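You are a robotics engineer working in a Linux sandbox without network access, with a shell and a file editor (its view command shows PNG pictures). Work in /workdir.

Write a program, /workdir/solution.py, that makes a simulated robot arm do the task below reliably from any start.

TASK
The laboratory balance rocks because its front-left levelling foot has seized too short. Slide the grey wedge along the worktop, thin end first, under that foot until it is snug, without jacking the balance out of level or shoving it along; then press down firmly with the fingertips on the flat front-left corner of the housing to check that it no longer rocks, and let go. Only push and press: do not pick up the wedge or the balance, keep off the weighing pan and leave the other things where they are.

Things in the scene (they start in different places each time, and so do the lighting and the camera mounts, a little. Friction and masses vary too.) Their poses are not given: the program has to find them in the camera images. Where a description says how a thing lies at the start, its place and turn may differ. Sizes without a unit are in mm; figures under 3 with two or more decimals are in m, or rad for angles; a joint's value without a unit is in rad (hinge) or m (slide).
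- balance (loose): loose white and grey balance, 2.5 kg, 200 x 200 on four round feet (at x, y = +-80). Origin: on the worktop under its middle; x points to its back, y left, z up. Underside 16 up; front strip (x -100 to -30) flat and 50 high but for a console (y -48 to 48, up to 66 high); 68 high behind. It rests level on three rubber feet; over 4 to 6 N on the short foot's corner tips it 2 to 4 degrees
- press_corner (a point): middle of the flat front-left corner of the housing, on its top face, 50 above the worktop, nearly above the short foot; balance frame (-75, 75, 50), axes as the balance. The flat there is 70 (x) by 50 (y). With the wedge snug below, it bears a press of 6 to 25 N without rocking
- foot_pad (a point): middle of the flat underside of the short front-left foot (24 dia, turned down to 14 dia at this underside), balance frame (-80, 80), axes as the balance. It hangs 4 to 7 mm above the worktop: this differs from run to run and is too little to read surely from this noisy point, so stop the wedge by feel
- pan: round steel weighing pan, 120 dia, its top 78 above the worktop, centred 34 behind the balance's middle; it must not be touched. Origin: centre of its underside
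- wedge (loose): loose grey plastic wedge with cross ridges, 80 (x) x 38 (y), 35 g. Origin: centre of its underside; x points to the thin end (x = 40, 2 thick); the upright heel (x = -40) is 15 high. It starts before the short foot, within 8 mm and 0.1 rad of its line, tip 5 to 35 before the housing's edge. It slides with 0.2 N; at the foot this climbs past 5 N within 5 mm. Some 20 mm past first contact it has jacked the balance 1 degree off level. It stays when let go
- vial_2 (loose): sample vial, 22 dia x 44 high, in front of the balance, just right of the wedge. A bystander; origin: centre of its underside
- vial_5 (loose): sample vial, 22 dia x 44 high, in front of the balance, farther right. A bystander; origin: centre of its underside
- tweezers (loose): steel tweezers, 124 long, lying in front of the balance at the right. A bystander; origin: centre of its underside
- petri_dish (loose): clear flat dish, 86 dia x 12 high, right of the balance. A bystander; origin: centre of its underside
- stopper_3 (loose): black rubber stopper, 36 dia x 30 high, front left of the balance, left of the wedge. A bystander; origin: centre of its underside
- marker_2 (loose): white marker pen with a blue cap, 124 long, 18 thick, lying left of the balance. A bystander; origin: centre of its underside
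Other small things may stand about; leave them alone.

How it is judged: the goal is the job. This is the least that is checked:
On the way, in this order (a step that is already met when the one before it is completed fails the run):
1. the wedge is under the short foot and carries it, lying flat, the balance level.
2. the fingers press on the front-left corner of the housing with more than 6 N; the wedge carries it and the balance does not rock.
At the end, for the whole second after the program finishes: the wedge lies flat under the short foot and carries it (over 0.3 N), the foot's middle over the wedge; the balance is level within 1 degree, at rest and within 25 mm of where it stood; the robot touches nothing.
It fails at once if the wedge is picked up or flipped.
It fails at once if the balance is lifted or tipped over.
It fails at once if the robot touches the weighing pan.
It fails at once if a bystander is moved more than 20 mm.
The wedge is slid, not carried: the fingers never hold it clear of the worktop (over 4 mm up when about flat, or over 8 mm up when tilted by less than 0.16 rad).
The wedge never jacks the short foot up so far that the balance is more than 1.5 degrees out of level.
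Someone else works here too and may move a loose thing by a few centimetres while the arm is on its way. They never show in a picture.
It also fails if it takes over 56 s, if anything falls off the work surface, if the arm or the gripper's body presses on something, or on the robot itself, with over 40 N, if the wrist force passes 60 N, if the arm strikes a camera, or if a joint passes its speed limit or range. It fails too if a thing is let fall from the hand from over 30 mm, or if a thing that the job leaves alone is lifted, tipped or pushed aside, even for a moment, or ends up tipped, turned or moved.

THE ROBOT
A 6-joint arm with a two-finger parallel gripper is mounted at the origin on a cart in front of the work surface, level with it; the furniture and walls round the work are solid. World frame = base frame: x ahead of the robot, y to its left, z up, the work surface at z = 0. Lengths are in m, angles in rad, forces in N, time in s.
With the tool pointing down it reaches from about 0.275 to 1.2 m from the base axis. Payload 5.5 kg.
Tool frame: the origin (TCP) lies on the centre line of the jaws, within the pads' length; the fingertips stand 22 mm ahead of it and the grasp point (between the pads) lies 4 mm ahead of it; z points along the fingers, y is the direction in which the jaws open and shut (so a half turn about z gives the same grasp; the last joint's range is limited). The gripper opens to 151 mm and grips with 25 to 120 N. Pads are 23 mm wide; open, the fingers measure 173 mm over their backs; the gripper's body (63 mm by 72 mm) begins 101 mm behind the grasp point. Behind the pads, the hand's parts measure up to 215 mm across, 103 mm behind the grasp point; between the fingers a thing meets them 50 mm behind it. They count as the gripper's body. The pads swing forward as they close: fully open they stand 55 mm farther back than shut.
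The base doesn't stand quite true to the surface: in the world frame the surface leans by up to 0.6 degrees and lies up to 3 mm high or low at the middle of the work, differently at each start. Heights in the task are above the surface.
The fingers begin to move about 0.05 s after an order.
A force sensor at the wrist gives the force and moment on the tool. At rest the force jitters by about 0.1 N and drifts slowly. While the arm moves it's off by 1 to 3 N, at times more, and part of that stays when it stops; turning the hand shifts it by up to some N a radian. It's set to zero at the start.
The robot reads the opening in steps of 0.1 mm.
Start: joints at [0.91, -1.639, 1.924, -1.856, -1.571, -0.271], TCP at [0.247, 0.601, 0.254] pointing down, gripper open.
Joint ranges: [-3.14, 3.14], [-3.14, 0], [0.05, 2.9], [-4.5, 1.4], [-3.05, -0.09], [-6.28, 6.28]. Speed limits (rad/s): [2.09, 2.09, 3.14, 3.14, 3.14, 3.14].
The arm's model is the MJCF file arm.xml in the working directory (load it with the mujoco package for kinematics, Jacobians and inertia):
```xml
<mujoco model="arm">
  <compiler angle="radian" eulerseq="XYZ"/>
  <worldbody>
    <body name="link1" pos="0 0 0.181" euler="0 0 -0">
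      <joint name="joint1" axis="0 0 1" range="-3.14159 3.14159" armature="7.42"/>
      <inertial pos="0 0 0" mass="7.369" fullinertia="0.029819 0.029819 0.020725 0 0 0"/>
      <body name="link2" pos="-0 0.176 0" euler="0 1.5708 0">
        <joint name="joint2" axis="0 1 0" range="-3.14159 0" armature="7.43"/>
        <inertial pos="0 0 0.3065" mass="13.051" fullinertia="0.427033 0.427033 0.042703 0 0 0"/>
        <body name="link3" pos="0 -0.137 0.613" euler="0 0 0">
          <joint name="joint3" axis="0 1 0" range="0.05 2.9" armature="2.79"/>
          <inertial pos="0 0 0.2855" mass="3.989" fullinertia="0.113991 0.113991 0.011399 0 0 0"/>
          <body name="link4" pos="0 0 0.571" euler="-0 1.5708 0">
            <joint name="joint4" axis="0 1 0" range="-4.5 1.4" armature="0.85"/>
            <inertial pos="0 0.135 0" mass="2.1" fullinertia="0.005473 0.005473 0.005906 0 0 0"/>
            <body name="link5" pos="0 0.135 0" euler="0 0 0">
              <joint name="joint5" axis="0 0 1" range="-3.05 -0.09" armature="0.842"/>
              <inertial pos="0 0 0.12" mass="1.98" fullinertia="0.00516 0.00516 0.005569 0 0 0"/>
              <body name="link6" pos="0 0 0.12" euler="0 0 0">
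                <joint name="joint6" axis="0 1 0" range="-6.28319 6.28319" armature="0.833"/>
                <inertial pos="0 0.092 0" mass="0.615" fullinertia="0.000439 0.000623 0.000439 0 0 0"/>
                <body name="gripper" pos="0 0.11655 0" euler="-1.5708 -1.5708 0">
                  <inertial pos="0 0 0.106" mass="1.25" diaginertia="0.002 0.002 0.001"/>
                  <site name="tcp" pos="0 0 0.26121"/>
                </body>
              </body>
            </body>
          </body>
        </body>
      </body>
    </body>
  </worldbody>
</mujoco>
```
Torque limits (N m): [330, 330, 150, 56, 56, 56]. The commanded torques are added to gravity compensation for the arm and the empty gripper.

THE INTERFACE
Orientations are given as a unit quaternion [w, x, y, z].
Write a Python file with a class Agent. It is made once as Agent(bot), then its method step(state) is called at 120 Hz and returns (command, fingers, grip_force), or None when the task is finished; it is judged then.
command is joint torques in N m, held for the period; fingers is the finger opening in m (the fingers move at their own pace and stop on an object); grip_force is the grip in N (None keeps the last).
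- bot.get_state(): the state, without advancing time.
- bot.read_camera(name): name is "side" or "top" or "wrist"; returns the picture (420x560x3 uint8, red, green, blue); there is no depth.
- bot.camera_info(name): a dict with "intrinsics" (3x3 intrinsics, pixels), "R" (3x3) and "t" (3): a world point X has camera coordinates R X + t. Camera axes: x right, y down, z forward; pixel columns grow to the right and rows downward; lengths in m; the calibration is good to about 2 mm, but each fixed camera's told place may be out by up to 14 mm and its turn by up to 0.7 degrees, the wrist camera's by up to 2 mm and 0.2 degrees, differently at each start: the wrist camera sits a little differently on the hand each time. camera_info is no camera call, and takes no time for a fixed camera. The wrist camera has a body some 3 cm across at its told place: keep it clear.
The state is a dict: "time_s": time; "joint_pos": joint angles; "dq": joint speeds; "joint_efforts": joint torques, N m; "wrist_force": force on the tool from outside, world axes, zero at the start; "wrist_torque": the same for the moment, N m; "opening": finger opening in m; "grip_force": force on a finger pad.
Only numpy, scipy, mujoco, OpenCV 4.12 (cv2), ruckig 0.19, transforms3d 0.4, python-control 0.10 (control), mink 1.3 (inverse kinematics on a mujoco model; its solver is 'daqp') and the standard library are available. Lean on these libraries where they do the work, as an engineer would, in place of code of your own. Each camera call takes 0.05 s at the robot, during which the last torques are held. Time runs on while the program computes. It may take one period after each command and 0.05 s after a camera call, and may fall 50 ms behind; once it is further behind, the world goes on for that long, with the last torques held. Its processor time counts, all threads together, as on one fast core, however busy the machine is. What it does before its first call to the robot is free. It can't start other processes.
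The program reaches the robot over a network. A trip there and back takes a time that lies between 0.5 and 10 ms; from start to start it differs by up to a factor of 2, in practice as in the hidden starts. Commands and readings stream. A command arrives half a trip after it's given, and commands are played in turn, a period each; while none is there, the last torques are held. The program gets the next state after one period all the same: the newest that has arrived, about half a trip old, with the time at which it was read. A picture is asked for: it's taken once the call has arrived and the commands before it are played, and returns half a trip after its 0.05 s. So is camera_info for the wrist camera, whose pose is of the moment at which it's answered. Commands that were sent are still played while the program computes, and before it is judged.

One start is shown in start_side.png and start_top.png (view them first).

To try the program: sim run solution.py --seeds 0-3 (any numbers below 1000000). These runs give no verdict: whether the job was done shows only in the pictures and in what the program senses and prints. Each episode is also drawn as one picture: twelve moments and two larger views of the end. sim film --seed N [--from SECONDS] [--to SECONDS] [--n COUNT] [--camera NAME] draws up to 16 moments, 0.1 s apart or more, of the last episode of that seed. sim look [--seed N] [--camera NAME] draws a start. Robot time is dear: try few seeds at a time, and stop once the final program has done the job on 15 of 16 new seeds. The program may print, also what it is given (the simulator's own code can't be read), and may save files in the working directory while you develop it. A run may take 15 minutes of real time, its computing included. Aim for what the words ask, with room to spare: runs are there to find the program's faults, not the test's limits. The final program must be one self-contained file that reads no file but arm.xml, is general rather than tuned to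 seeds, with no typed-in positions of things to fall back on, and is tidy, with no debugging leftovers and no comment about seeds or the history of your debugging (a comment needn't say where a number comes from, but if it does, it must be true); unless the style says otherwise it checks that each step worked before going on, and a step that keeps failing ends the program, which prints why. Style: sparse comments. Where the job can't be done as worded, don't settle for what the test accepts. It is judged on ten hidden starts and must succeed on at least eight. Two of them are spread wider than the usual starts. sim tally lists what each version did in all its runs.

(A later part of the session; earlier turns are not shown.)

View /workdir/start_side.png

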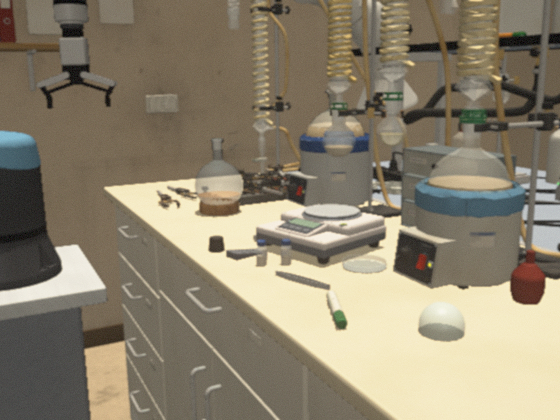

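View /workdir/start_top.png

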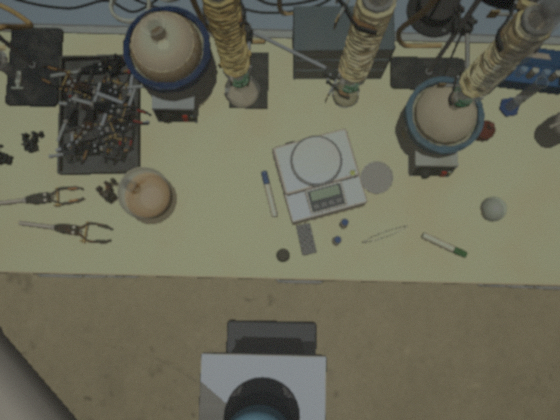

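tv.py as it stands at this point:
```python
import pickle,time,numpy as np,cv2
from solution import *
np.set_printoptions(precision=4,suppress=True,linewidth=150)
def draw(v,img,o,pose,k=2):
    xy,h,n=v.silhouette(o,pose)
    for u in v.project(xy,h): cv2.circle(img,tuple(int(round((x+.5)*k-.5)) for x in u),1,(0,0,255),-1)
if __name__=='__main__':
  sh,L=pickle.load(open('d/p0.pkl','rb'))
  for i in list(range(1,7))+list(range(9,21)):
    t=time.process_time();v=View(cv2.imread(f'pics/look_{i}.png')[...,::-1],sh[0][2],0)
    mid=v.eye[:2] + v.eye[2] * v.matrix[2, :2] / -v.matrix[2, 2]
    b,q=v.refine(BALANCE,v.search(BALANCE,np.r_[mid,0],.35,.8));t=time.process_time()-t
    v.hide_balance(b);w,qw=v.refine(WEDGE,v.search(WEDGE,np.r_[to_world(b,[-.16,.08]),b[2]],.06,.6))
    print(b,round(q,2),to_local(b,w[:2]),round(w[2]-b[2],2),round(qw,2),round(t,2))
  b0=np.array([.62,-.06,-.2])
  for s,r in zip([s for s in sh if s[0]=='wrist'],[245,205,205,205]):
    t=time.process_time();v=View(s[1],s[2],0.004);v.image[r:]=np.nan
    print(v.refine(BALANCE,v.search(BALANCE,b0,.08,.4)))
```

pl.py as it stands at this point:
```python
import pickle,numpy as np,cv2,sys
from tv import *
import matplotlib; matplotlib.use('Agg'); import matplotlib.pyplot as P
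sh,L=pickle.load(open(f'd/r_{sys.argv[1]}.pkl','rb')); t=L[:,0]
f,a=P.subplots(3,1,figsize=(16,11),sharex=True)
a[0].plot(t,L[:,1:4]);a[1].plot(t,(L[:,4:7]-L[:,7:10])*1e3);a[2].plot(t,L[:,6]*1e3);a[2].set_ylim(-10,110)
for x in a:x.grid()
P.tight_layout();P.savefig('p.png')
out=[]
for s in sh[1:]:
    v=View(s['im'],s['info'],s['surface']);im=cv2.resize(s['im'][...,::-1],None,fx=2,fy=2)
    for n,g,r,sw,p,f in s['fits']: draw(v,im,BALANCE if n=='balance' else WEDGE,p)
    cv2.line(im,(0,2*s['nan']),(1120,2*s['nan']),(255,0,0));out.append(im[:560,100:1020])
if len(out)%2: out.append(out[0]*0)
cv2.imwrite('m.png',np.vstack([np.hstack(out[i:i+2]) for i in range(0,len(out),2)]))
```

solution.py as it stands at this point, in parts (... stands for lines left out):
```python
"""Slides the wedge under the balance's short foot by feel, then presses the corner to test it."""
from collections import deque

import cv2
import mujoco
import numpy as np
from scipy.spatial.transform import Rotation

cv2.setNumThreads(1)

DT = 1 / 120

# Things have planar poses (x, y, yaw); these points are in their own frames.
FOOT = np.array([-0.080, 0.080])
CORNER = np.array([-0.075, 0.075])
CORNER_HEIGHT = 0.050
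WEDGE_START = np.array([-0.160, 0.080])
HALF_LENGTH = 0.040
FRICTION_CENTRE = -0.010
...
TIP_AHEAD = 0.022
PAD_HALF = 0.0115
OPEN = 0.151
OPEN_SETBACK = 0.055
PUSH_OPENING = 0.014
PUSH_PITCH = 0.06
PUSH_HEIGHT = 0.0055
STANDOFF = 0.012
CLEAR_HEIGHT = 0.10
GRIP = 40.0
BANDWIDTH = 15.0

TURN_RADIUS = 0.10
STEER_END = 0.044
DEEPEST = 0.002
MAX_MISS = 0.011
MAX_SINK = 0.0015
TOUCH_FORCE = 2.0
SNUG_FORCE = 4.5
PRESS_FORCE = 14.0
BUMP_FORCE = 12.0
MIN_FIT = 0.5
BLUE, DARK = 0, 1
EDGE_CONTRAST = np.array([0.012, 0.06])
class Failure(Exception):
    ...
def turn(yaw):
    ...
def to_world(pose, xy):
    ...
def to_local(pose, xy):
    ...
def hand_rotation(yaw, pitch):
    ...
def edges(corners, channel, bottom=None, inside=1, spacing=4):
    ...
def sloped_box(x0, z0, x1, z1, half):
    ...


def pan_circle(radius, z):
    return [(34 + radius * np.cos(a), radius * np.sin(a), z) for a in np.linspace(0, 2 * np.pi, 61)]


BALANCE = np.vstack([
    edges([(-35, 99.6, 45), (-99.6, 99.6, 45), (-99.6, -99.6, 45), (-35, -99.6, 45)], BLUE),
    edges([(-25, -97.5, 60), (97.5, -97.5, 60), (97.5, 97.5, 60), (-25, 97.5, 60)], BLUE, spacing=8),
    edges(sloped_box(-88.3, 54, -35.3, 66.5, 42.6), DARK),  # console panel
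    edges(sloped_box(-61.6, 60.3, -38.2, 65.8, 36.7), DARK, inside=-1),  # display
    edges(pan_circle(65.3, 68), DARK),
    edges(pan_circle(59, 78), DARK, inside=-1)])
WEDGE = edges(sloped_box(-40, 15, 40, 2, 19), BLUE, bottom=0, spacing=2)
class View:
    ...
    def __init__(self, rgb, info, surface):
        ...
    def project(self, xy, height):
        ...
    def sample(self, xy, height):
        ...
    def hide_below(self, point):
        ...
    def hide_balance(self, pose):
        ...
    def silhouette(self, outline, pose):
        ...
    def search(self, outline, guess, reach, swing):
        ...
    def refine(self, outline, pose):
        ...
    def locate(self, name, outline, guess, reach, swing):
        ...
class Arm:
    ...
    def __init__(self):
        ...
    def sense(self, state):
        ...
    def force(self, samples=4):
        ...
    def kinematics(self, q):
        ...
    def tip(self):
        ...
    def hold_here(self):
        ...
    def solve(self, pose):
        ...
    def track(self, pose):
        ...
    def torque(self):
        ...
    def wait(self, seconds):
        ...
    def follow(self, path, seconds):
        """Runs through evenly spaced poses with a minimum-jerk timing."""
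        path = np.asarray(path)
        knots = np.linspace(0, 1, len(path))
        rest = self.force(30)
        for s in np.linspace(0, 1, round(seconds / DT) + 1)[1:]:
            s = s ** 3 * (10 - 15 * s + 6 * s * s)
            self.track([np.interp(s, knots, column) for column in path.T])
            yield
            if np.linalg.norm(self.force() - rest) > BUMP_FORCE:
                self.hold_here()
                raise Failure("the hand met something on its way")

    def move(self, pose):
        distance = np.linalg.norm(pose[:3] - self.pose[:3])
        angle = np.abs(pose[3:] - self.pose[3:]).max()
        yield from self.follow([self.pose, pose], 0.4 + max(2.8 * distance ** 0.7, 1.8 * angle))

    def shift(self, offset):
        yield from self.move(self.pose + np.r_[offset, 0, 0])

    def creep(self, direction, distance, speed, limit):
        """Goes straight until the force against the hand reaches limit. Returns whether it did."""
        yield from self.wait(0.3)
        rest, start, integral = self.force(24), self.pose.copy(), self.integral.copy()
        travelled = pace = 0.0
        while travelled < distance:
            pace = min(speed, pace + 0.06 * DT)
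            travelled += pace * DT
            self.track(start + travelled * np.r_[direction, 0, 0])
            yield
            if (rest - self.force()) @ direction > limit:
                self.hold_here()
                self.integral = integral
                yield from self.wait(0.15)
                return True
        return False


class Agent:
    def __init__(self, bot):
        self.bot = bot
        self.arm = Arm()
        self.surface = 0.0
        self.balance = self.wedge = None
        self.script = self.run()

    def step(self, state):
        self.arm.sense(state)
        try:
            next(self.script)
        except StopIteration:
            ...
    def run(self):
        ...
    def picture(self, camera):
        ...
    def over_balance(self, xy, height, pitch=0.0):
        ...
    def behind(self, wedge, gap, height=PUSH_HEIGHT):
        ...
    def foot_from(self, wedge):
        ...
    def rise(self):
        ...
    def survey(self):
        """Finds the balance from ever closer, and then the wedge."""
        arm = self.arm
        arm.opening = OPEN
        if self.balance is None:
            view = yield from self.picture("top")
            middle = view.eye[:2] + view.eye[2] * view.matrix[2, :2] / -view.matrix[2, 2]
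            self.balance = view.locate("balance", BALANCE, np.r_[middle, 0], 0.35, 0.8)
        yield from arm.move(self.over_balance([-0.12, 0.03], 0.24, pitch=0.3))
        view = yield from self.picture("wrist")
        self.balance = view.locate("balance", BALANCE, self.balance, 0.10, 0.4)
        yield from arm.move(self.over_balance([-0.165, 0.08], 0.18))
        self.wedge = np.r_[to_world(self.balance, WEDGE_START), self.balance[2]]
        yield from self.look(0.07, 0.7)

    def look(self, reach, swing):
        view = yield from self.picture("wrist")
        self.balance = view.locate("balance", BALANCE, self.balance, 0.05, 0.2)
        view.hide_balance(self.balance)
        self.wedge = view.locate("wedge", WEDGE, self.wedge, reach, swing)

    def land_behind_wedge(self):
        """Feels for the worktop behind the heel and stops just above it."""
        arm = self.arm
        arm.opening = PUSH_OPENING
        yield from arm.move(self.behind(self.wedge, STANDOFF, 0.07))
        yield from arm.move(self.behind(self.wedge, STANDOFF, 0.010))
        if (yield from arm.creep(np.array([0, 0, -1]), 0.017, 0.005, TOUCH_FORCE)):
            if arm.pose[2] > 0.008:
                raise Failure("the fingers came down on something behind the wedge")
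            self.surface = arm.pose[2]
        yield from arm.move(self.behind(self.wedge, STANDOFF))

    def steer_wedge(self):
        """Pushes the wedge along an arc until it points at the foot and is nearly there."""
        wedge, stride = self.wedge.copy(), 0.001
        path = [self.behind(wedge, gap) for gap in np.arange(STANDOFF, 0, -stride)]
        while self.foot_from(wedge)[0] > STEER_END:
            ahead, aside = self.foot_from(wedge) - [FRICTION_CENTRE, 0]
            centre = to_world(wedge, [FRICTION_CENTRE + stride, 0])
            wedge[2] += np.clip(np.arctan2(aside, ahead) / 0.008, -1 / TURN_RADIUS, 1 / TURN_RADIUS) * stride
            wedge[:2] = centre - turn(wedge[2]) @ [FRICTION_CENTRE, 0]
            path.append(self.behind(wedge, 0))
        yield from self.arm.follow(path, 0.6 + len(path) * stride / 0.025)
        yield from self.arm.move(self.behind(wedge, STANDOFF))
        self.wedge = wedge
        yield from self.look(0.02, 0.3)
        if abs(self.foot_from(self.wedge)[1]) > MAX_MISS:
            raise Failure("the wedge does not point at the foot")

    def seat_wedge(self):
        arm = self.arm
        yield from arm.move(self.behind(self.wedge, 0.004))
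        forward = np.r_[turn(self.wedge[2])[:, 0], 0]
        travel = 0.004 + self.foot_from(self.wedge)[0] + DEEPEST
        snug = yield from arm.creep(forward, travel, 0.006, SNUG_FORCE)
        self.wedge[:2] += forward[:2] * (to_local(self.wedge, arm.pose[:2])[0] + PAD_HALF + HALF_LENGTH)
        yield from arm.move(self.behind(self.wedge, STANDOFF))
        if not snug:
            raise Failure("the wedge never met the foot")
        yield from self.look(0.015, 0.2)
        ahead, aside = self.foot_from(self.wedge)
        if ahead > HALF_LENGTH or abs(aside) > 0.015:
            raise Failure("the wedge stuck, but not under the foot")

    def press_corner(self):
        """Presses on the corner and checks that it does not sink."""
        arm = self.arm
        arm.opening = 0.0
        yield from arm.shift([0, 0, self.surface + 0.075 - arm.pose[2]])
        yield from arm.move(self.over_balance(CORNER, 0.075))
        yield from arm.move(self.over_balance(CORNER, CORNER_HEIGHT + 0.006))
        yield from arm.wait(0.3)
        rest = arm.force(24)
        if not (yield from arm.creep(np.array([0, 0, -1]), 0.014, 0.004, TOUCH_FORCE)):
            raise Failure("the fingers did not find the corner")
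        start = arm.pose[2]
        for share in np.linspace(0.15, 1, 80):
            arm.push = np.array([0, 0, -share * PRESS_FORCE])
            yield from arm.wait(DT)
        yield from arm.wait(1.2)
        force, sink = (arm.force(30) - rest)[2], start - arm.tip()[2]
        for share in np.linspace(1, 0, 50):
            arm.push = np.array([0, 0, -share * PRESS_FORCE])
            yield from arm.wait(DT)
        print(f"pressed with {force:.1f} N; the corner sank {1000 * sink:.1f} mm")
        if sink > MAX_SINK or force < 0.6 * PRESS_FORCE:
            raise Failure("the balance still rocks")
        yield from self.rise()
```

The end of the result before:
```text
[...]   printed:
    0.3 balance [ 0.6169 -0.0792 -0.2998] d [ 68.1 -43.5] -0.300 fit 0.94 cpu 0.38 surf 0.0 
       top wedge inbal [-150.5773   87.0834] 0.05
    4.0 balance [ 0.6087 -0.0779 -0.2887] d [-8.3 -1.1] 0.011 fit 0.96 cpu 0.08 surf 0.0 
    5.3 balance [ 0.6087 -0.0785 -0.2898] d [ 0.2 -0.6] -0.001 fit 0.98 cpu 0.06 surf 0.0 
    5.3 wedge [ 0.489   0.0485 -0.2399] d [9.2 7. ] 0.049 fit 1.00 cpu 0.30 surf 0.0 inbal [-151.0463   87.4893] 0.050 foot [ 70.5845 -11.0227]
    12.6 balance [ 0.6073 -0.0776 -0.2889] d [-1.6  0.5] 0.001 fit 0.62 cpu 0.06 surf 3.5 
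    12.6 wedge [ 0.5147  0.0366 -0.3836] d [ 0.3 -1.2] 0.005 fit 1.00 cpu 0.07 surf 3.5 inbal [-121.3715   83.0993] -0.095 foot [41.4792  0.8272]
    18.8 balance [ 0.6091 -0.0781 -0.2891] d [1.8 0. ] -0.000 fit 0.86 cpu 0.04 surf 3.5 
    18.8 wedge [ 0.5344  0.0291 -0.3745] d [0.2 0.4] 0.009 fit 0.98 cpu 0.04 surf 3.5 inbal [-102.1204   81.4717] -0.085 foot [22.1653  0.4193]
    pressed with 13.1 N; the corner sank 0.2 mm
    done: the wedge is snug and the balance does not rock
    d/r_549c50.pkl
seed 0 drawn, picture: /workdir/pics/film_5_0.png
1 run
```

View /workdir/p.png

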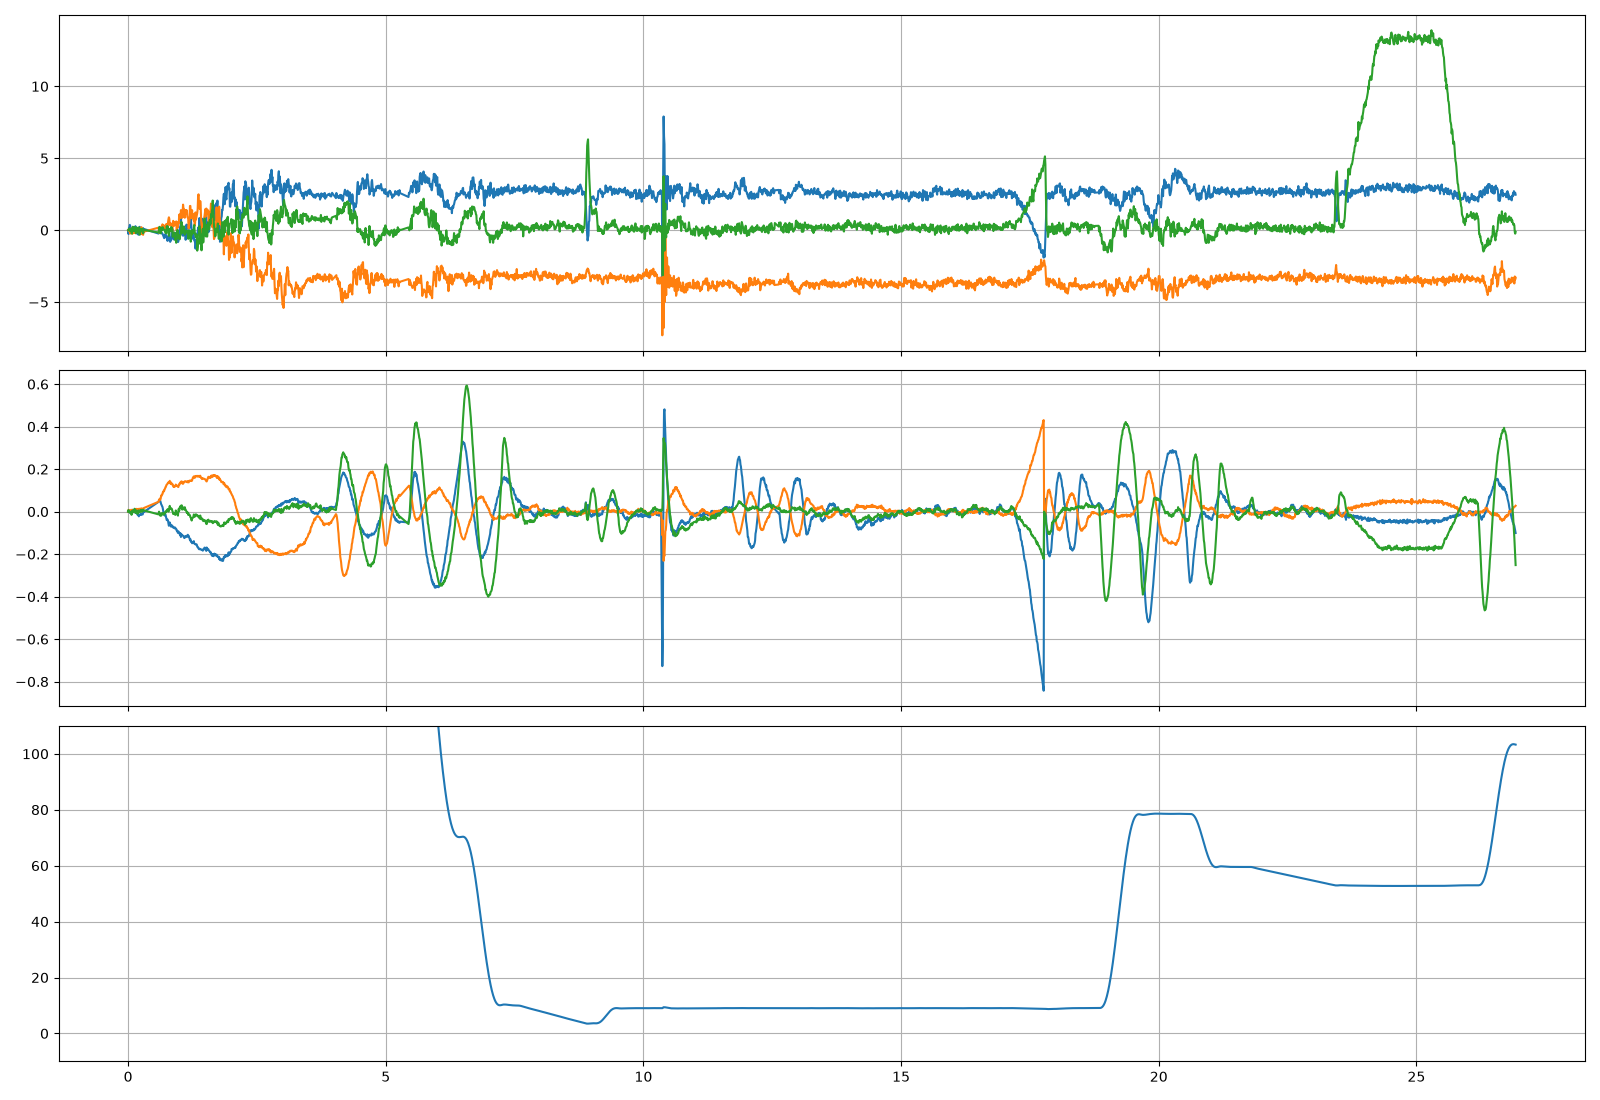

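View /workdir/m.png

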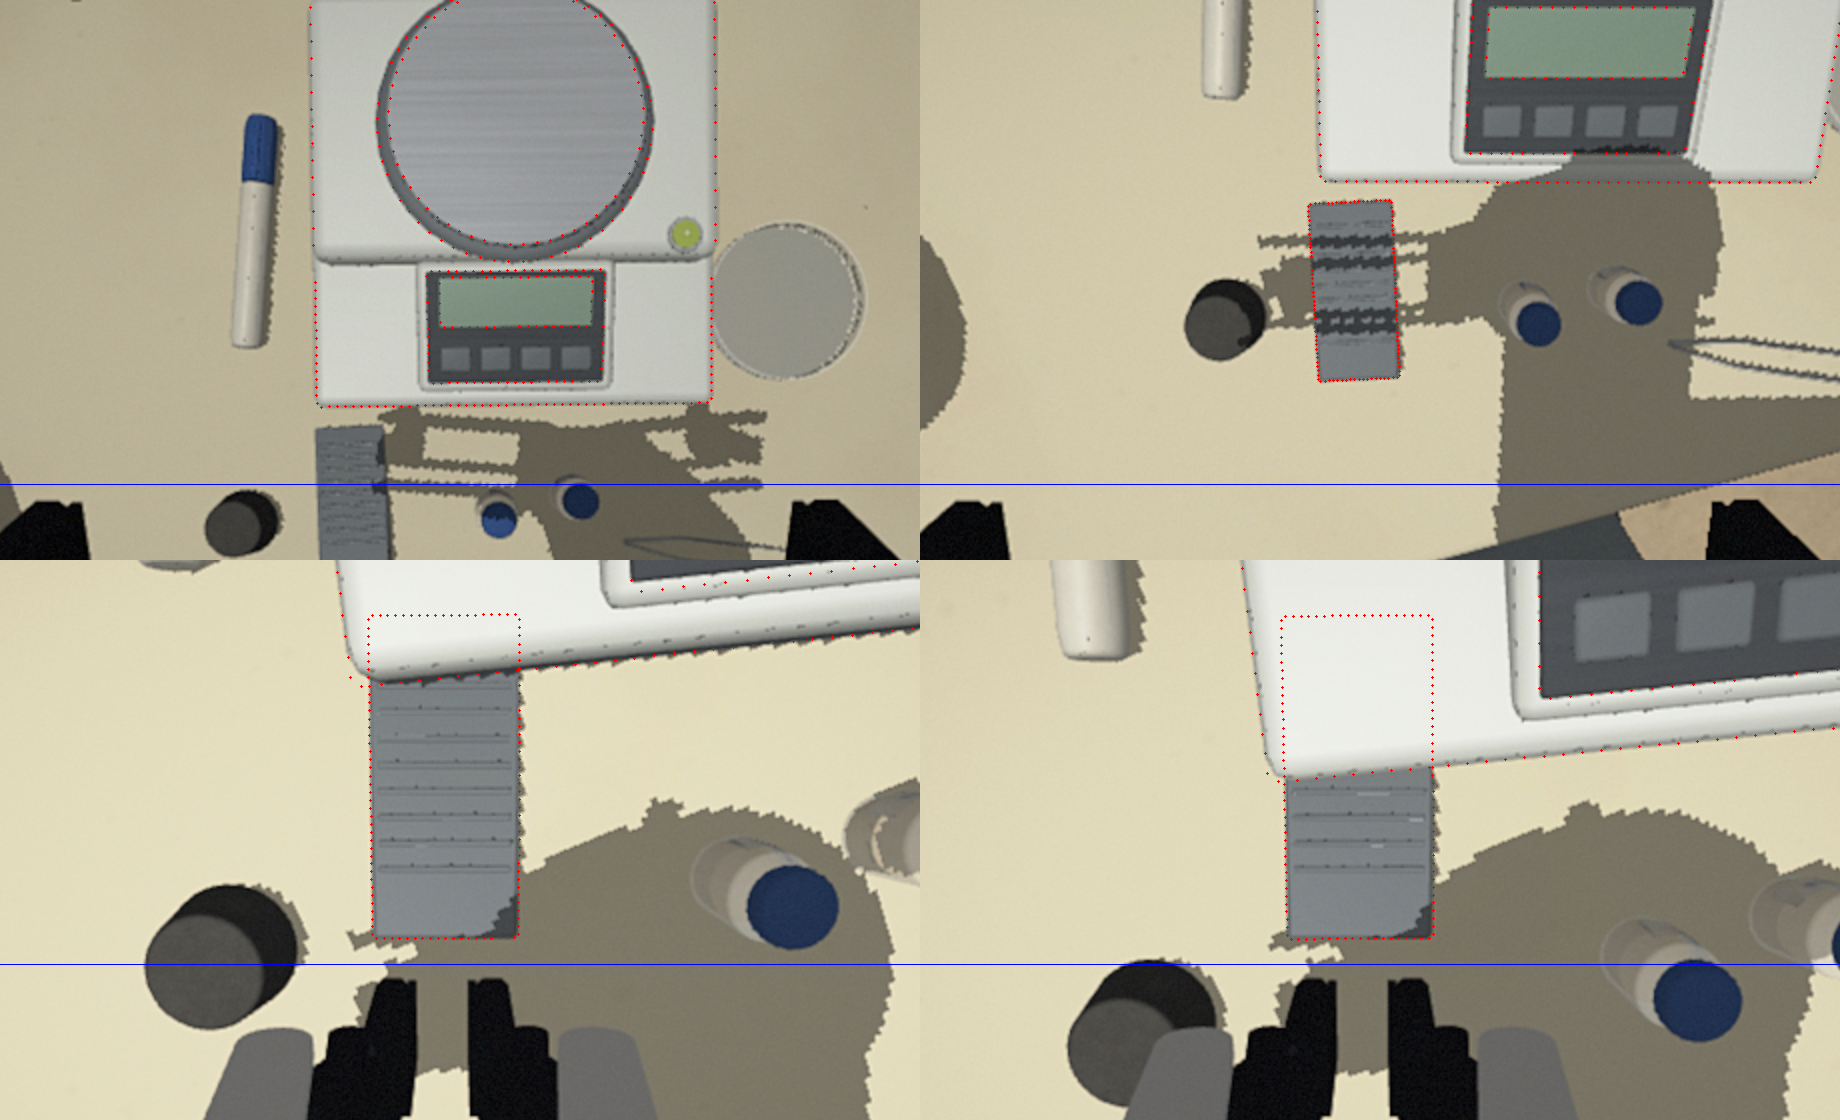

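```bash
cd /workdir; python - <<'E'
s=open('solution.py').read()
s=s.replace("from scipy.spatial","from scipy.interpolate import CubicSpline\nfrom scipy.ndimage import gaussian_filter1d\nfrom scipy.spatial")
s=s.replace("""        path = np.asarray(path)
        knots = np.linspace(0, 1, len(path))
""","""        spline = CubicSpline(np.linspace(0, 1, len(path)), path)
""")
s=s.replace("""            s = s ** 3 * (10 - 15 * s + 6 * s * s)
            self.track([np.interp(s, knots, column) for column in path.T])
""","""            self.track(spline(s ** 3 * (10 - 15 * s + 6 * s * s)))
""")
s=s.replace("""        yield from self.arm.follow(path, 0.6 + len(path) * stride / 0.025)
""","""        path = np.pad(path, ((8, 8), (0, 0)), mode="reflect", reflect_type="odd")
        path = gaussian_filter1d(path, 2, axis=0)[8:-8]
        yield from self.arm.follow(path, 0.8 + len(path) * stride / 0.02)
""")
s=s.replace("(-35, -99.6, 45)], BLUE)","(-35, -99.6, 45)], BLUE, 20)")
a=s.index("    def creep(");b=s.index("class Agent")
s=s[:a]+'''    def creep(self, direction, distance, speed, limit):
        """Goes straight until the force against the hand reaches limit. Returns whether it did.

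        A lesser force that lasts for LOADED_TRAVEL counts as well.
        """
        yield from self.wait(0.3)
        rest, start = self.force(24), self.pose.copy()
        travelled = pace = loaded = 0.0
        met = False
        while travelled < distance and not met:
            pace = min(speed, pace + 0.06 * DT)
            travelled += pace * DT
            self.track(start + travelled * np.r_[direction, 0, 0])
            # Meeting the load by feedforward keeps the hand from being bent off its line.
            self.push = 0.85 * ((rest - self.force(8)) @ direction) * direction
            yield
            load = (rest - self.force()) @ direction
            loaded = loaded + pace * DT if load > TOUCH_FORCE else 0.0
            met = load > limit or loaded > LOADED_TRAVEL
        self.push = np.zeros(3)
        self.hold_here()
        yield from self.wait(0.15)
        return met


'''+s[b:]
s=s.replace("MAX_MISS =","LOADED_TRAVEL = 0.005\nMAX_MISS =")
open('solution.py','w').write(s)
s=open('pl.py').read()
s=s.replace("f,a=P.subplots(3,1,figsize=(16,11),sharex=True)","f,a=P.subplots(4,1,figsize=(16,14))")
s=s.replace("for x in a:x.grid()","""w=[s for s in sh if s['fits'] and s['fits'][-1][0]=='wedge'];k=(t>w[-2]['st']['time_s']+1)&(t<w[-1]['st']['time_s']);u=turn(w[-2]['fits'][-1][4][2])
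F=L[k,1:4]-L[k,1:4][:30].mean(0);x=(L[k,4:6]-L[k,4:6][0])@u[:,0]*1e3
a[3].plot(x,-F[:,:2]@u,x,F[:,2])
for x in a:x.grid()""")
open('pl.py','w').write(s)
E
(cat solution.py hook.py; echo "SNUG_FORCE=12;LOADED_TRAVEL=.009") > dev.py; sim run dev.py --seeds 15;python pl.py $(ls -t d/r_* | head -1 | cut -c5-10)
```

View /workdir/p.png

View /workdir/m.png

```text
seed 15: ran (39.34 s, 0.37 s of it while the program computed)
  peaks (forces smoothed over 0.04 s; joint_speed as a share of its limit): {'wrist_N': 4.62, 'joint_speed': 0.45}
  printed:
    0.3 balance [ 0.6473 -0.0696 -0.2726] d [115.9 -33.3] -0.273 fit 0.93 cpu 0.45 surf 0.0 
       top wedge inbal [-158.3751   74.5361] -0.025
    3.8 balance [ 0.647  -0.0734 -0.2729] d [ 0.7 -3.8] -0.000 fit 0.93 cpu 0.12 surf 0.0 
    5.1 balance [ 0.6484 -0.0731 -0.2647] d [1.3 0.7] 0.008 fit 0.78 cpu 0.06 surf 0.0 
    5.1 wedge [ 0.5161  0.0407 -0.3034] d [ 3.2 -5.4] -0.030 fit 1.00 cpu 0.24 surf 0.0 inbal [-157.5322   75.1406] -0.039 foot [77.2861  7.8557]
    14.3 balance [ 0.6473 -0.0814 -0.3287] d [ 1.  -8.3] -0.064 fit 0.31 cpu 0.06 surf -1.5 
    attempt failed: cannot make out the balance
    17.1 balance [ 0.647  -0.0735 -0.2732] d [-1.2 -0.8] -0.009 fit 0.93 cpu 0.12 surf -1.5 
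    18.4 balance [ 0.6499 -0.0736 -0.263 ] d [2.7 0.7] 0.010 fit 0.64 cpu 0.05 surf -1.5 
    18.4 wedge [ 0.5506  0.0339 -0.2027] d [38.2 -2.6] 0.071 fit 1.00 cpu 0.28 surf -1.5 inbal [-123.7761   77.9702] 0.060 foot [43.8188 -0.6134]
    25.5 balance [ 0.648  -0.0788 -0.3272] d [-0.4 -5.5] -0.064 fit 0.35 cpu 0.06 surf -1.6 
    attempt failed: cannot make out the balance
    28.3 balance [ 0.647  -0.0735 -0.2727] d [-2.8 -0.7] -0.010 fit 0.93 cpu 0.08 surf -1.6 
    29.6 balance [ 0.6494 -0.0731 -0.258 ] d [2.2 1. ] 0.015 fit 0.66 cpu 0.04 surf -1.6 
    29.6 wedge [ 0.5508  0.0339 -0.2025] d [38.4 -2.5] 0.070 fit 1.00 cpu 0.22 surf -1.6 inbal [-122.6576   78.3216] 0.056 foot [42.685  -0.6929]
    36.8 balance [ 0.6479 -0.0788 -0.3272] d [ 0.  -5.8] -0.069 fit 0.38 cpu 0.06 surf -1.6 
    attempt failed: cannot make out the balance
    giving up: cannot make out the balance
    d/r_84f02b.pkl
seed 15 drawn, picture: /workdir/pics/film_6_15.png
1 run
```

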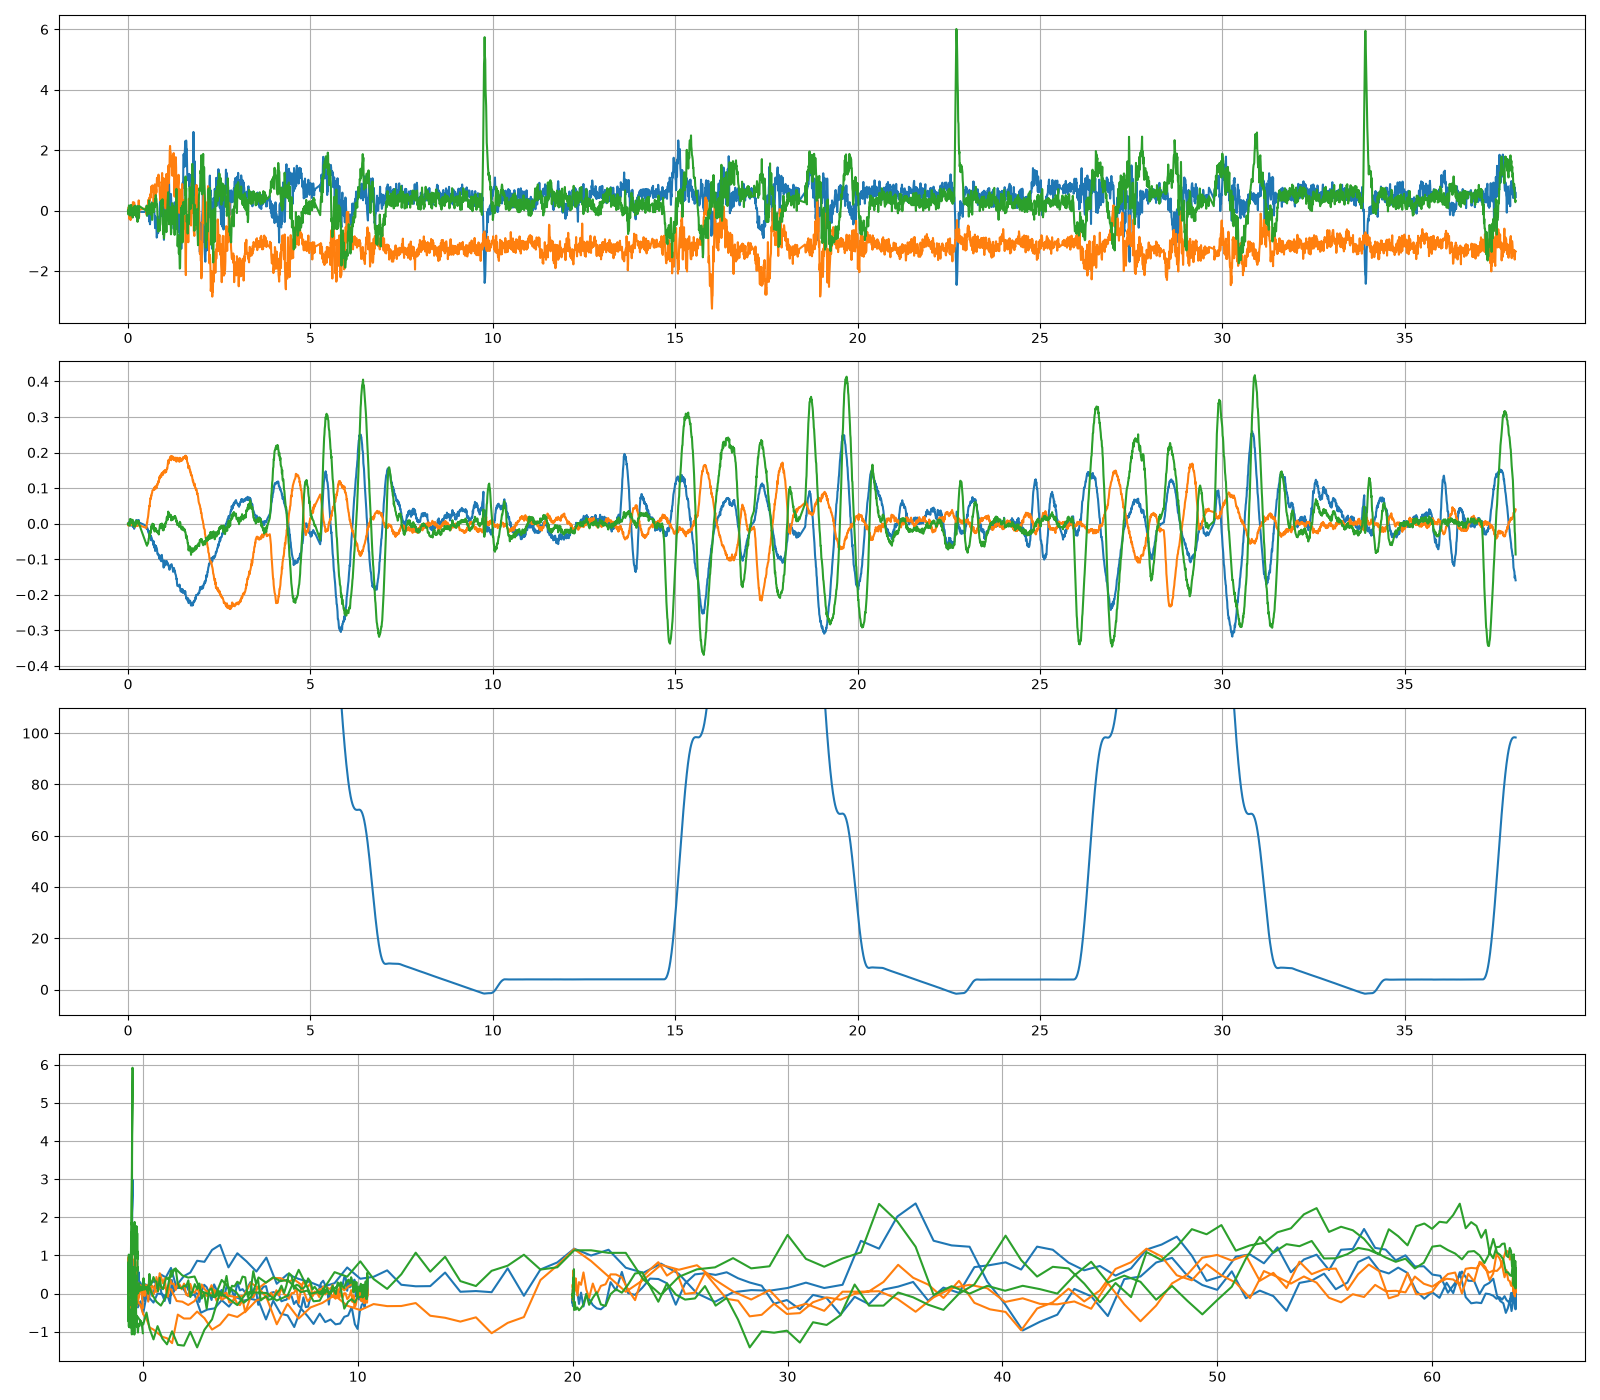

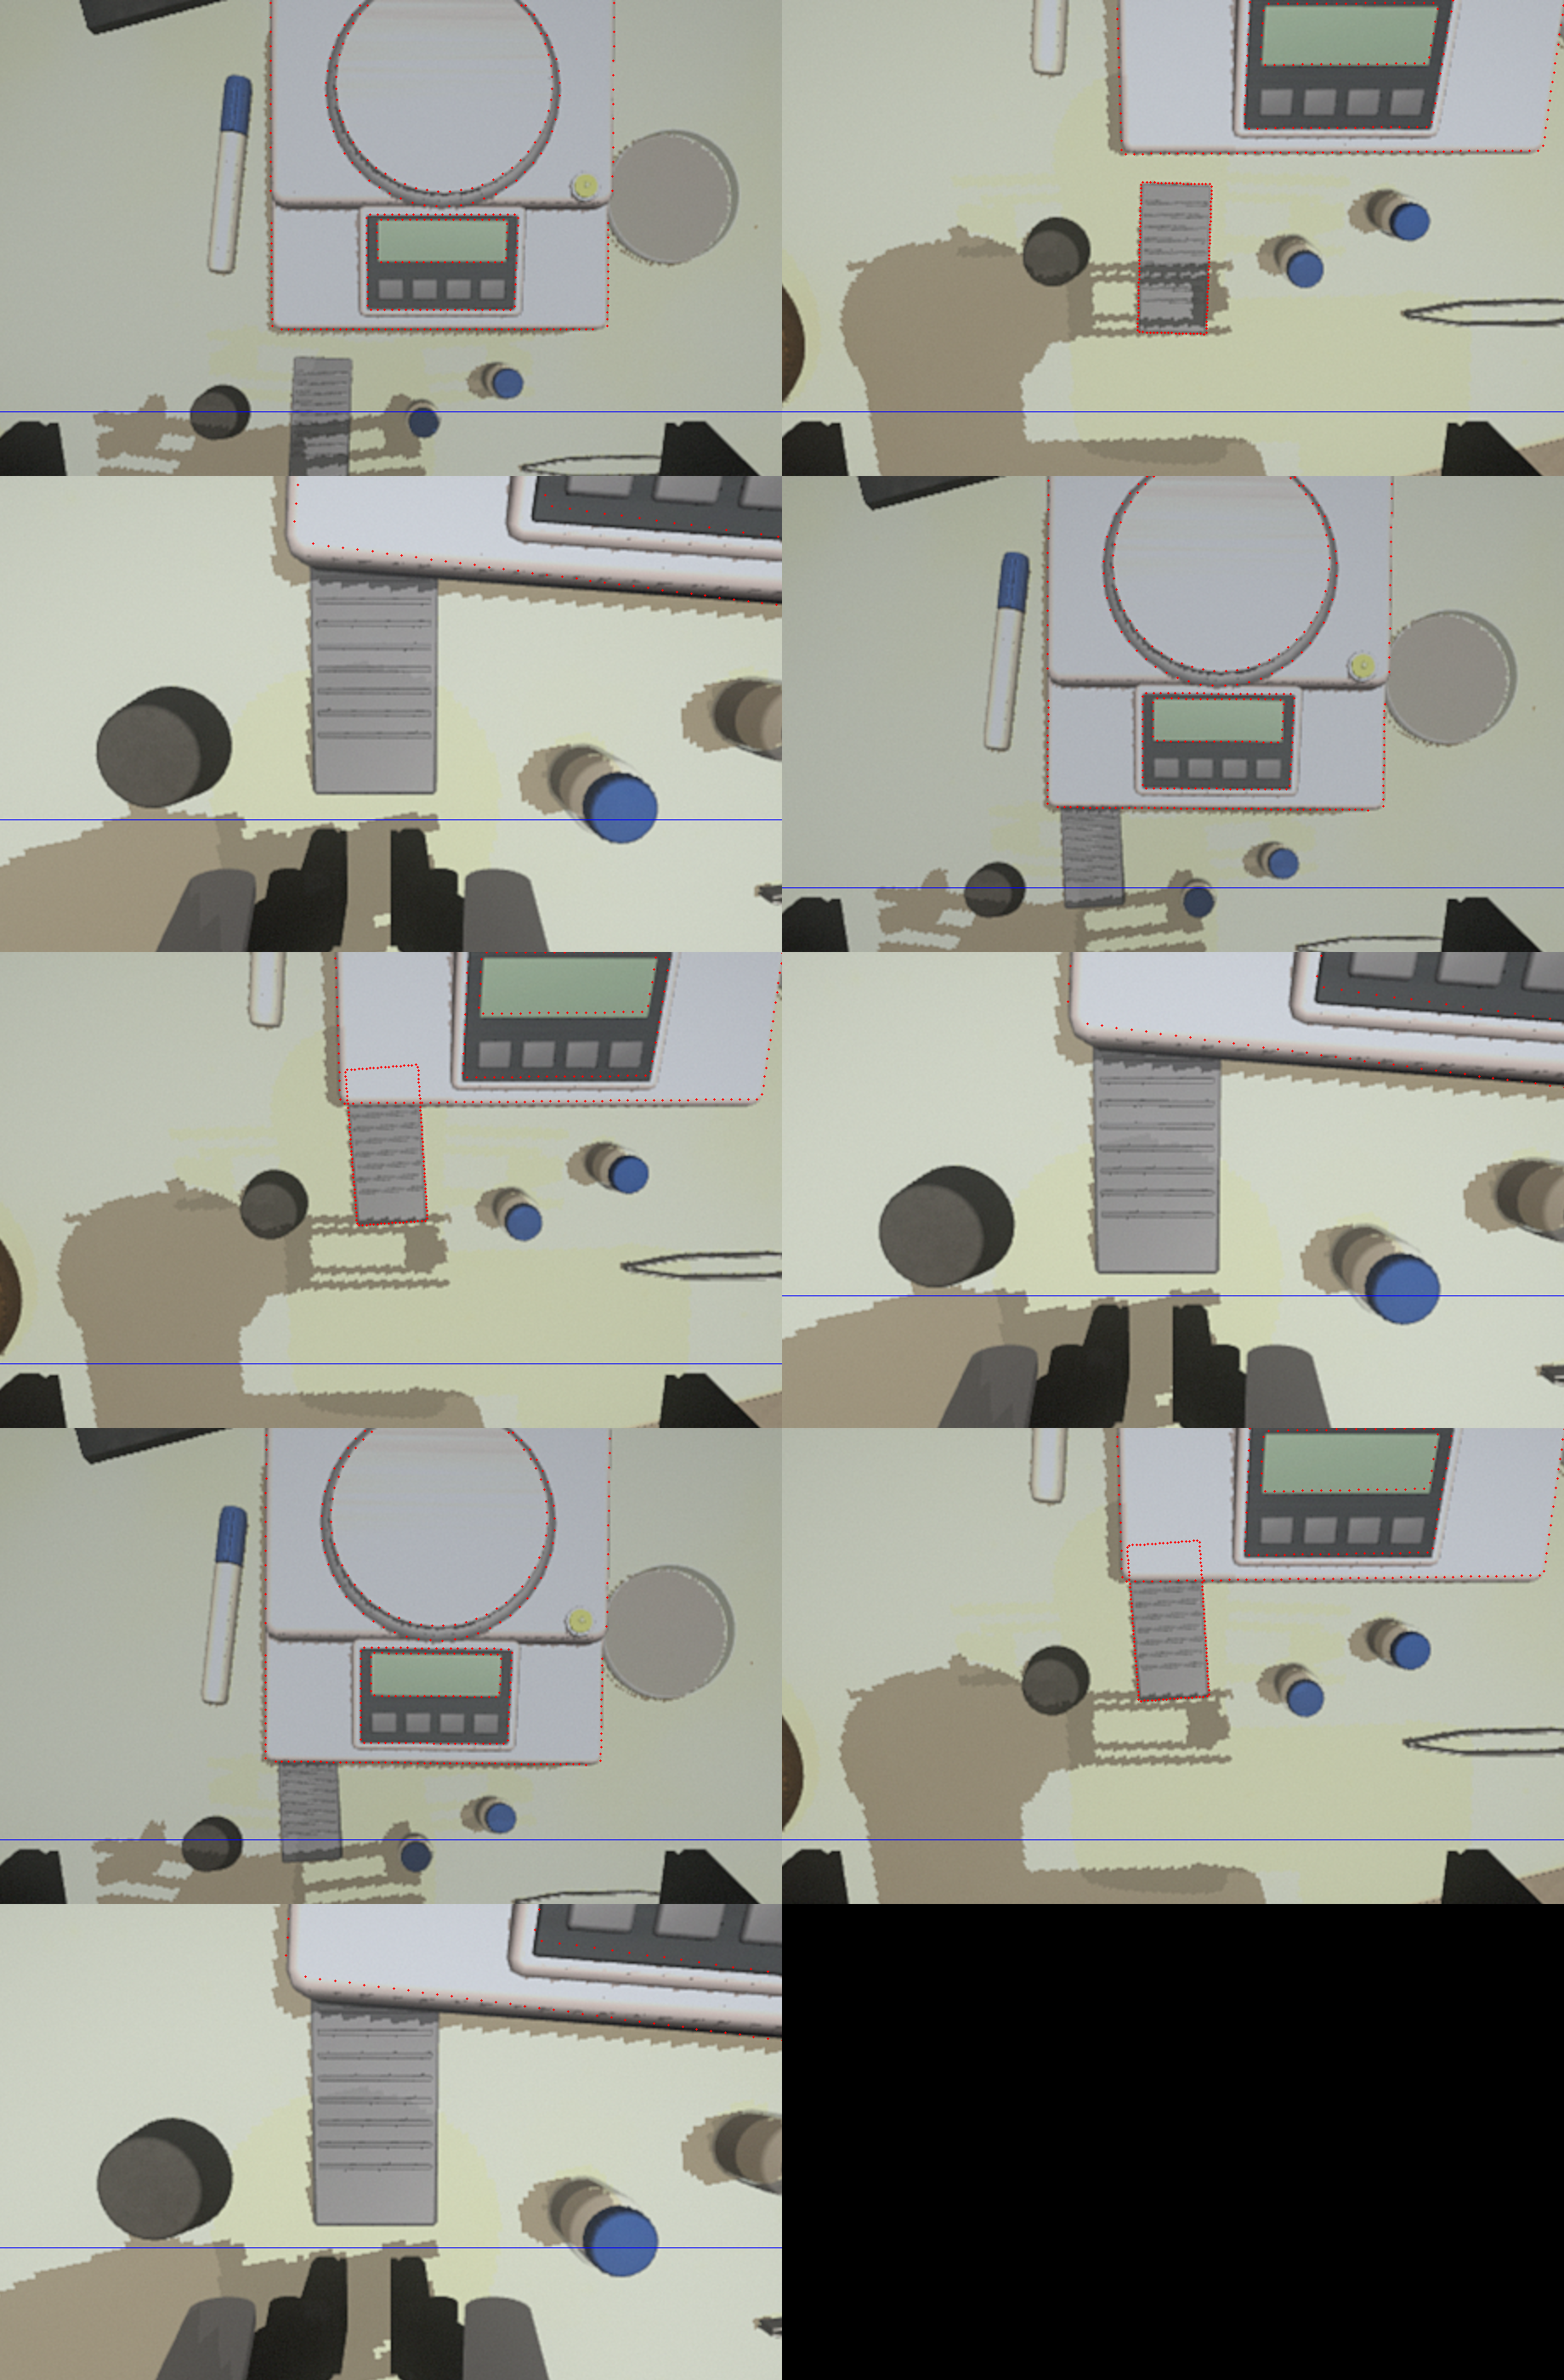

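```bash
cd /workdir; python - <<'E'
s=open('solution.py').read()
a=s.index("    edges([(-35, 99.6");b=s.index("    edges(sloped_box(-88.3")
s=s[:a]+s[b:]
s=s.replace("42.6), DARK)","42.6), DARK, spacing=3)").replace("36.7), DARK, inside=-1)","36.7), DARK, inside=-1, spacing=3)")
a=s.index("        self.wedge = np.r_[to_world(self.balance, WEDGE_START)");b=s.index("    def press_corner")
s=s[:a]+'''        view = yield from self.picture("wrist")
        self.balance = view.locate("balance", BALANCE, self.balance, 0.06, 0.3)
        view.hide_balance(self.balance)
        guess = np.r_[to_world(self.balance, WEDGE_START), self.balance[2]]
        self.wedge = view.locate("wedge", WEDGE, guess, 0.07, 0.7)

    def inspect(self):
        """Backs off the heel and rises until the wedge and the console are both in view."""
        yield from self.arm.move(self.behind(self.wedge, STANDOFF))
        yield from self.arm.move(self.behind(self.wedge, -0.008, 0.14))
        view = yield from self.picture("wrist")
        self.balance = view.locate("balance", BALANCE, self.balance, 0.05, 0.2)
        view.hide_balance(self.balance)
        self.wedge = view.locate("wedge", WEDGE, self.wedge, 0.02, 0.3)

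    def land_behind_wedge(self):
        """Feels for the worktop behind the heel and stops just above it."""
        arm = self.arm
        arm.opening = PUSH_OPENING
        yield from arm.move(self.behind(self.wedge, STANDOFF, 0.07))
        yield from arm.move(self.behind(self.wedge, STANDOFF, 0.010))
        if (yield from arm.creep(np.array([0, 0, -1]), 0.017, 0.005, TOUCH_FORCE)):
            if arm.pose[2] > 0.008:
                raise Failure("the fingers came down on something behind the wedge")
            self.surface = arm.pose[2]
        yield from arm.move(self.behind(self.wedge, STANDOFF))
        view = yield from self.picture("wrist")
        view.hide_balance(self.balance)
        expected, self.wedge = self.wedge, view.locate("wedge", WEDGE, self.wedge, 0.02, 0.2)
        if np.linalg.norm(self.behind(self.wedge, 0)[:2] - self.behind(expected, 0)[:2]) > 0.006:
            raise Failure("the wedge has been moved")
        yield from arm.move(self.behind(self.wedge, STANDOFF))

    def steer_wedge(self):
        """Pushes the wedge along an arc until it points at the foot and is nearly there."""
        wedge, stride = self.wedge.copy(), 0.001
        path = [self.behind(wedge, gap) for gap in np.arange(STANDOFF, 0, -stride)]
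        while self.foot_from(wedge)[0] > STEER_END:
            ahead, aside = self.foot_from(wedge) - [FRICTION_CENTRE, 0]
            centre = to_world(wedge, [FRICTION_CENTRE + stride, 0])
            wedge[2] += np.clip(np.arctan2(aside, ahead) / 0.008, -1 / TURN_RADIUS, 1 / TURN_RADIUS) * stride
            wedge[:2] = centre - turn(wedge[2]) @ [FRICTION_CENTRE, 0]
            path.append(self.behind(wedge, 0))
        path = np.pad(path, ((8, 8), (0, 0)), mode="reflect", reflect_type="odd")
        path = gaussian_filter1d(path, 2, axis=0)[8:-8]
        yield from self.arm.follow(path, 0.8 + len(path) * stride / 0.02)
        self.wedge = wedge
        yield from self.inspect()
        if abs(self.foot_from(self.wedge)[1]) > MAX_MISS:
            raise Failure("the wedge does not point at the foot")

    def seat_wedge(self):
        """Pushes the wedge straight on until the foot resists."""
        arm = self.arm
        yield from arm.move(self.behind(self.wedge, STANDOFF))
        yield from arm.move(self.behind(self.wedge, 0.004))
        forward = np.r_[turn(self.wedge[2])[:, 0], 0]
        travel = 0.004 + self.foot_from(self.wedge)[0] + DEEPEST
        snug = yield from arm.creep(forward, travel, 0.006, SNUG_FORCE)
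        self.wedge[:2] += forward[:2] * (to_local(self.wedge, arm.pose[:2])[0] + PAD_HALF + HALF_LENGTH)
        yield from self.inspect()
        ahead, aside = self.foot_from(self.wedge)
        if not snug:
            raise Failure("the wedge never met the foot")
        if ahead > HALF_LENGTH or abs(aside) > 0.015:
            raise Failure("the wedge stuck, but not under the foot")

'''+s[b:]
s=s.replace("""        yield from arm.shift([0, 0, self.surface + 0.075 - arm.pose[2]])
""","")
open('solution.py','w').write(s)
E
python tv.py; cat > re.py.txt <<'E'
E
rm re.py.txt; cat > refit.py <<'E'
import sys,glob
from tv import *
for f in (sys.argv[1:] or sorted(glob.glob('d/r_*'))):
    sh,L=pickle.load(open(f,'rb'));print(f)
    for s in sh:
        v=View(s['im'],s['info'],s['surface'])
        if s['c']=='wrist': v.image[s['nan']:]=np.nan
        for n,g,r,sw,p,q in s['fits']:
            o=BALANCE if n=='balance' else WEDGE
            P,Q=v.refine(o,v.search(o,g,r,sw));print('  ',n,P,round(Q,2),'was',p,round(q,2))
            if n=='balance': v.hide_balance(P)
E
python refit.py
```

```text
[ 0.6173 -0.0793 -0.2993] 0.9 [-0.151   0.0872] 0.05 1.0 0.47
[ 0.6777 -0.0147  0.2819] 0.83 [-0.1656  0.0799] -0.02 1.0 0.47
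[ 0.6426 -0.0509 -0.2198] 0.84 [-0.1552  0.082 ] -0.08 1.0 0.48
[ 0.6389 -0.0085  0.0616] 0.9 [-0.1699  0.0783] -0.07 1.0 0.46
[ 0.6575 -0.0855 -0.2284] 0.91 [-0.1572  0.0789] -0.07 1.0 0.47
[ 0.5893  0.057  -0.1156] 0.92 [-0.1735  0.0785] -0.11 0.78 0.45
[ 0.689   0.0631 -0.1009] 0.92 [-0.1408  0.0814] -0.01 0.97 0.46
[ 0.6118  0.0123 -0.1564] 0.86 [-0.1671  0.0884] 0.07 1.0 0.46
[0.6192 0.0308 0.195 ] 0.89 [-0.1462  0.0785] -0.02 0.99 0.49
[ 0.6261 -0.1535  0.1528] 0.88 [-0.152   0.0856] 0.09 1.0 0.48
[ 0.6066 -0.1321 -0.1901] 0.82 [-0.1574  0.0736] 0.07 1.0 0.5
[ 0.5843 -0.0805 -0.3006] 0.91 [-0.1731  0.0863] -0.07 1.0 0.47
[ 0.6121 -0.0463 -0.2266] 0.9 [-0.1627  0.0747] -0.07 1.0 0.46
[ 0.6063  0.0346 -0.129 ] 0.88 [-0.172   0.0865] -0.1 1.0 0.47
[0.626  0.0136 0.2384] 0.87 [-0.1574  0.0815] 0.04 1.0 0.48
[ 0.6653 -0.0674 -0.2706] 0.88 [-0.1583  0.0738] -0.02 0.96 0.48
[ 0.6479 -0.1487 -0.0929] 0.86 [-0.1537  0.0712] 0.07 0.99 0.47
[ 0.6562 -0.0484 -0.0641] 0.83 [-0.1691  0.0793] 0.03 1.0 0.47
(array([ 0.6089, -0.0777, -0.2897]), np.float64(0.9852941176470589))
(array([ 0.609 , -0.0781, -0.2884]), np.float64(0.9952830188679245))
(array([ 0.6092, -0.078 , -0.289 ]), np.float64(1.0))
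(array([ 0.609 , -0.0783, -0.2889]), np.float64(0.9933774834437086))
d/r_549c50.pkl
   balance [ 0.6173 -0.0793 -0.3   ] 0.9 was [ 0.6169 -0.0792 -0.2998] 0.94
   balance [ 0.6088 -0.0779 -0.2887] 0.96 was [ 0.6087 -0.0779 -0.2887] 0.96
   balance [ 0.6089 -0.0786 -0.2902] 1.0 was [ 0.6087 -0.0785 -0.2898] 0.98
   wedge [ 0.489   0.0485 -0.2399] 1.0 was [ 0.489   0.0485 -0.2399] 1.0
   balance [ 0.5974 -0.0681 -0.2911] 0.72 was [ 0.6073 -0.0776 -0.2889] 0.62
   wedge [ 0.5147  0.0366 -0.3818] 1.0 was [ 0.5147  0.0366 -0.3836] 1.0
   balance [ 0.5678 -0.039  -0.2598] 0.17 was [ 0.6091 -0.0781 -0.2891] 0.86
   wedge [ 0.5273  0.0192 -0.2336] 0.0 was [ 0.5344  0.0291 -0.3745] 0.98
d/r_84f02b.pkl
   balance [ 0.6467 -0.0695 -0.2758] 0.9 was [ 0.6473 -0.0696 -0.2726] 0.93
   balance [ 0.6467 -0.0734 -0.2733] 0.99 was [ 0.647  -0.0734 -0.2729] 0.93
   balance [ 0.6476 -0.0735 -0.2735] 1.0 was [ 0.6484 -0.0731 -0.2647] 0.78
   wedge [ 0.5161  0.0407 -0.3034] 1.0 was [ 0.5161  0.0407 -0.3034] 1.0
   balance [ 0.6364 -0.0643 -0.2735] 0.78 was [ 0.6473 -0.0814 -0.3287] 0.31
   balance [ 0.6469 -0.0736 -0.2741] 0.99 was [ 0.647  -0.0735 -0.2732] 0.93
   balance [ 0.6476 -0.0738 -0.273 ] 1.0 was [ 0.6499 -0.0736 -0.263 ] 0.64
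   wedge [ 0.5506  0.0339 -0.2026] 1.0 was [ 0.5506  0.0339 -0.2027] 1.0
   balance [ 0.6404 -0.0506 -0.2734] 0.7 was [ 0.648  -0.0788 -0.3272] 0.35
   balance [ 0.6469 -0.0736 -0.2737] 0.99 was [ 0.647  -0.0735 -0.2727] 0.93
   balance [ 0.6476 -0.0738 -0.2725] 1.0 was [ 0.6494 -0.0731 -0.258 ] 0.66
   wedge [ 0.5508  0.0339 -0.2025] 1.0 was [ 0.5508  0.0339 -0.2025] 1.0
   balance [ 0.6366 -0.0643 -0.2735] 0.78 was [ 0.6479 -0.0788 -0.3272] 0.38
```

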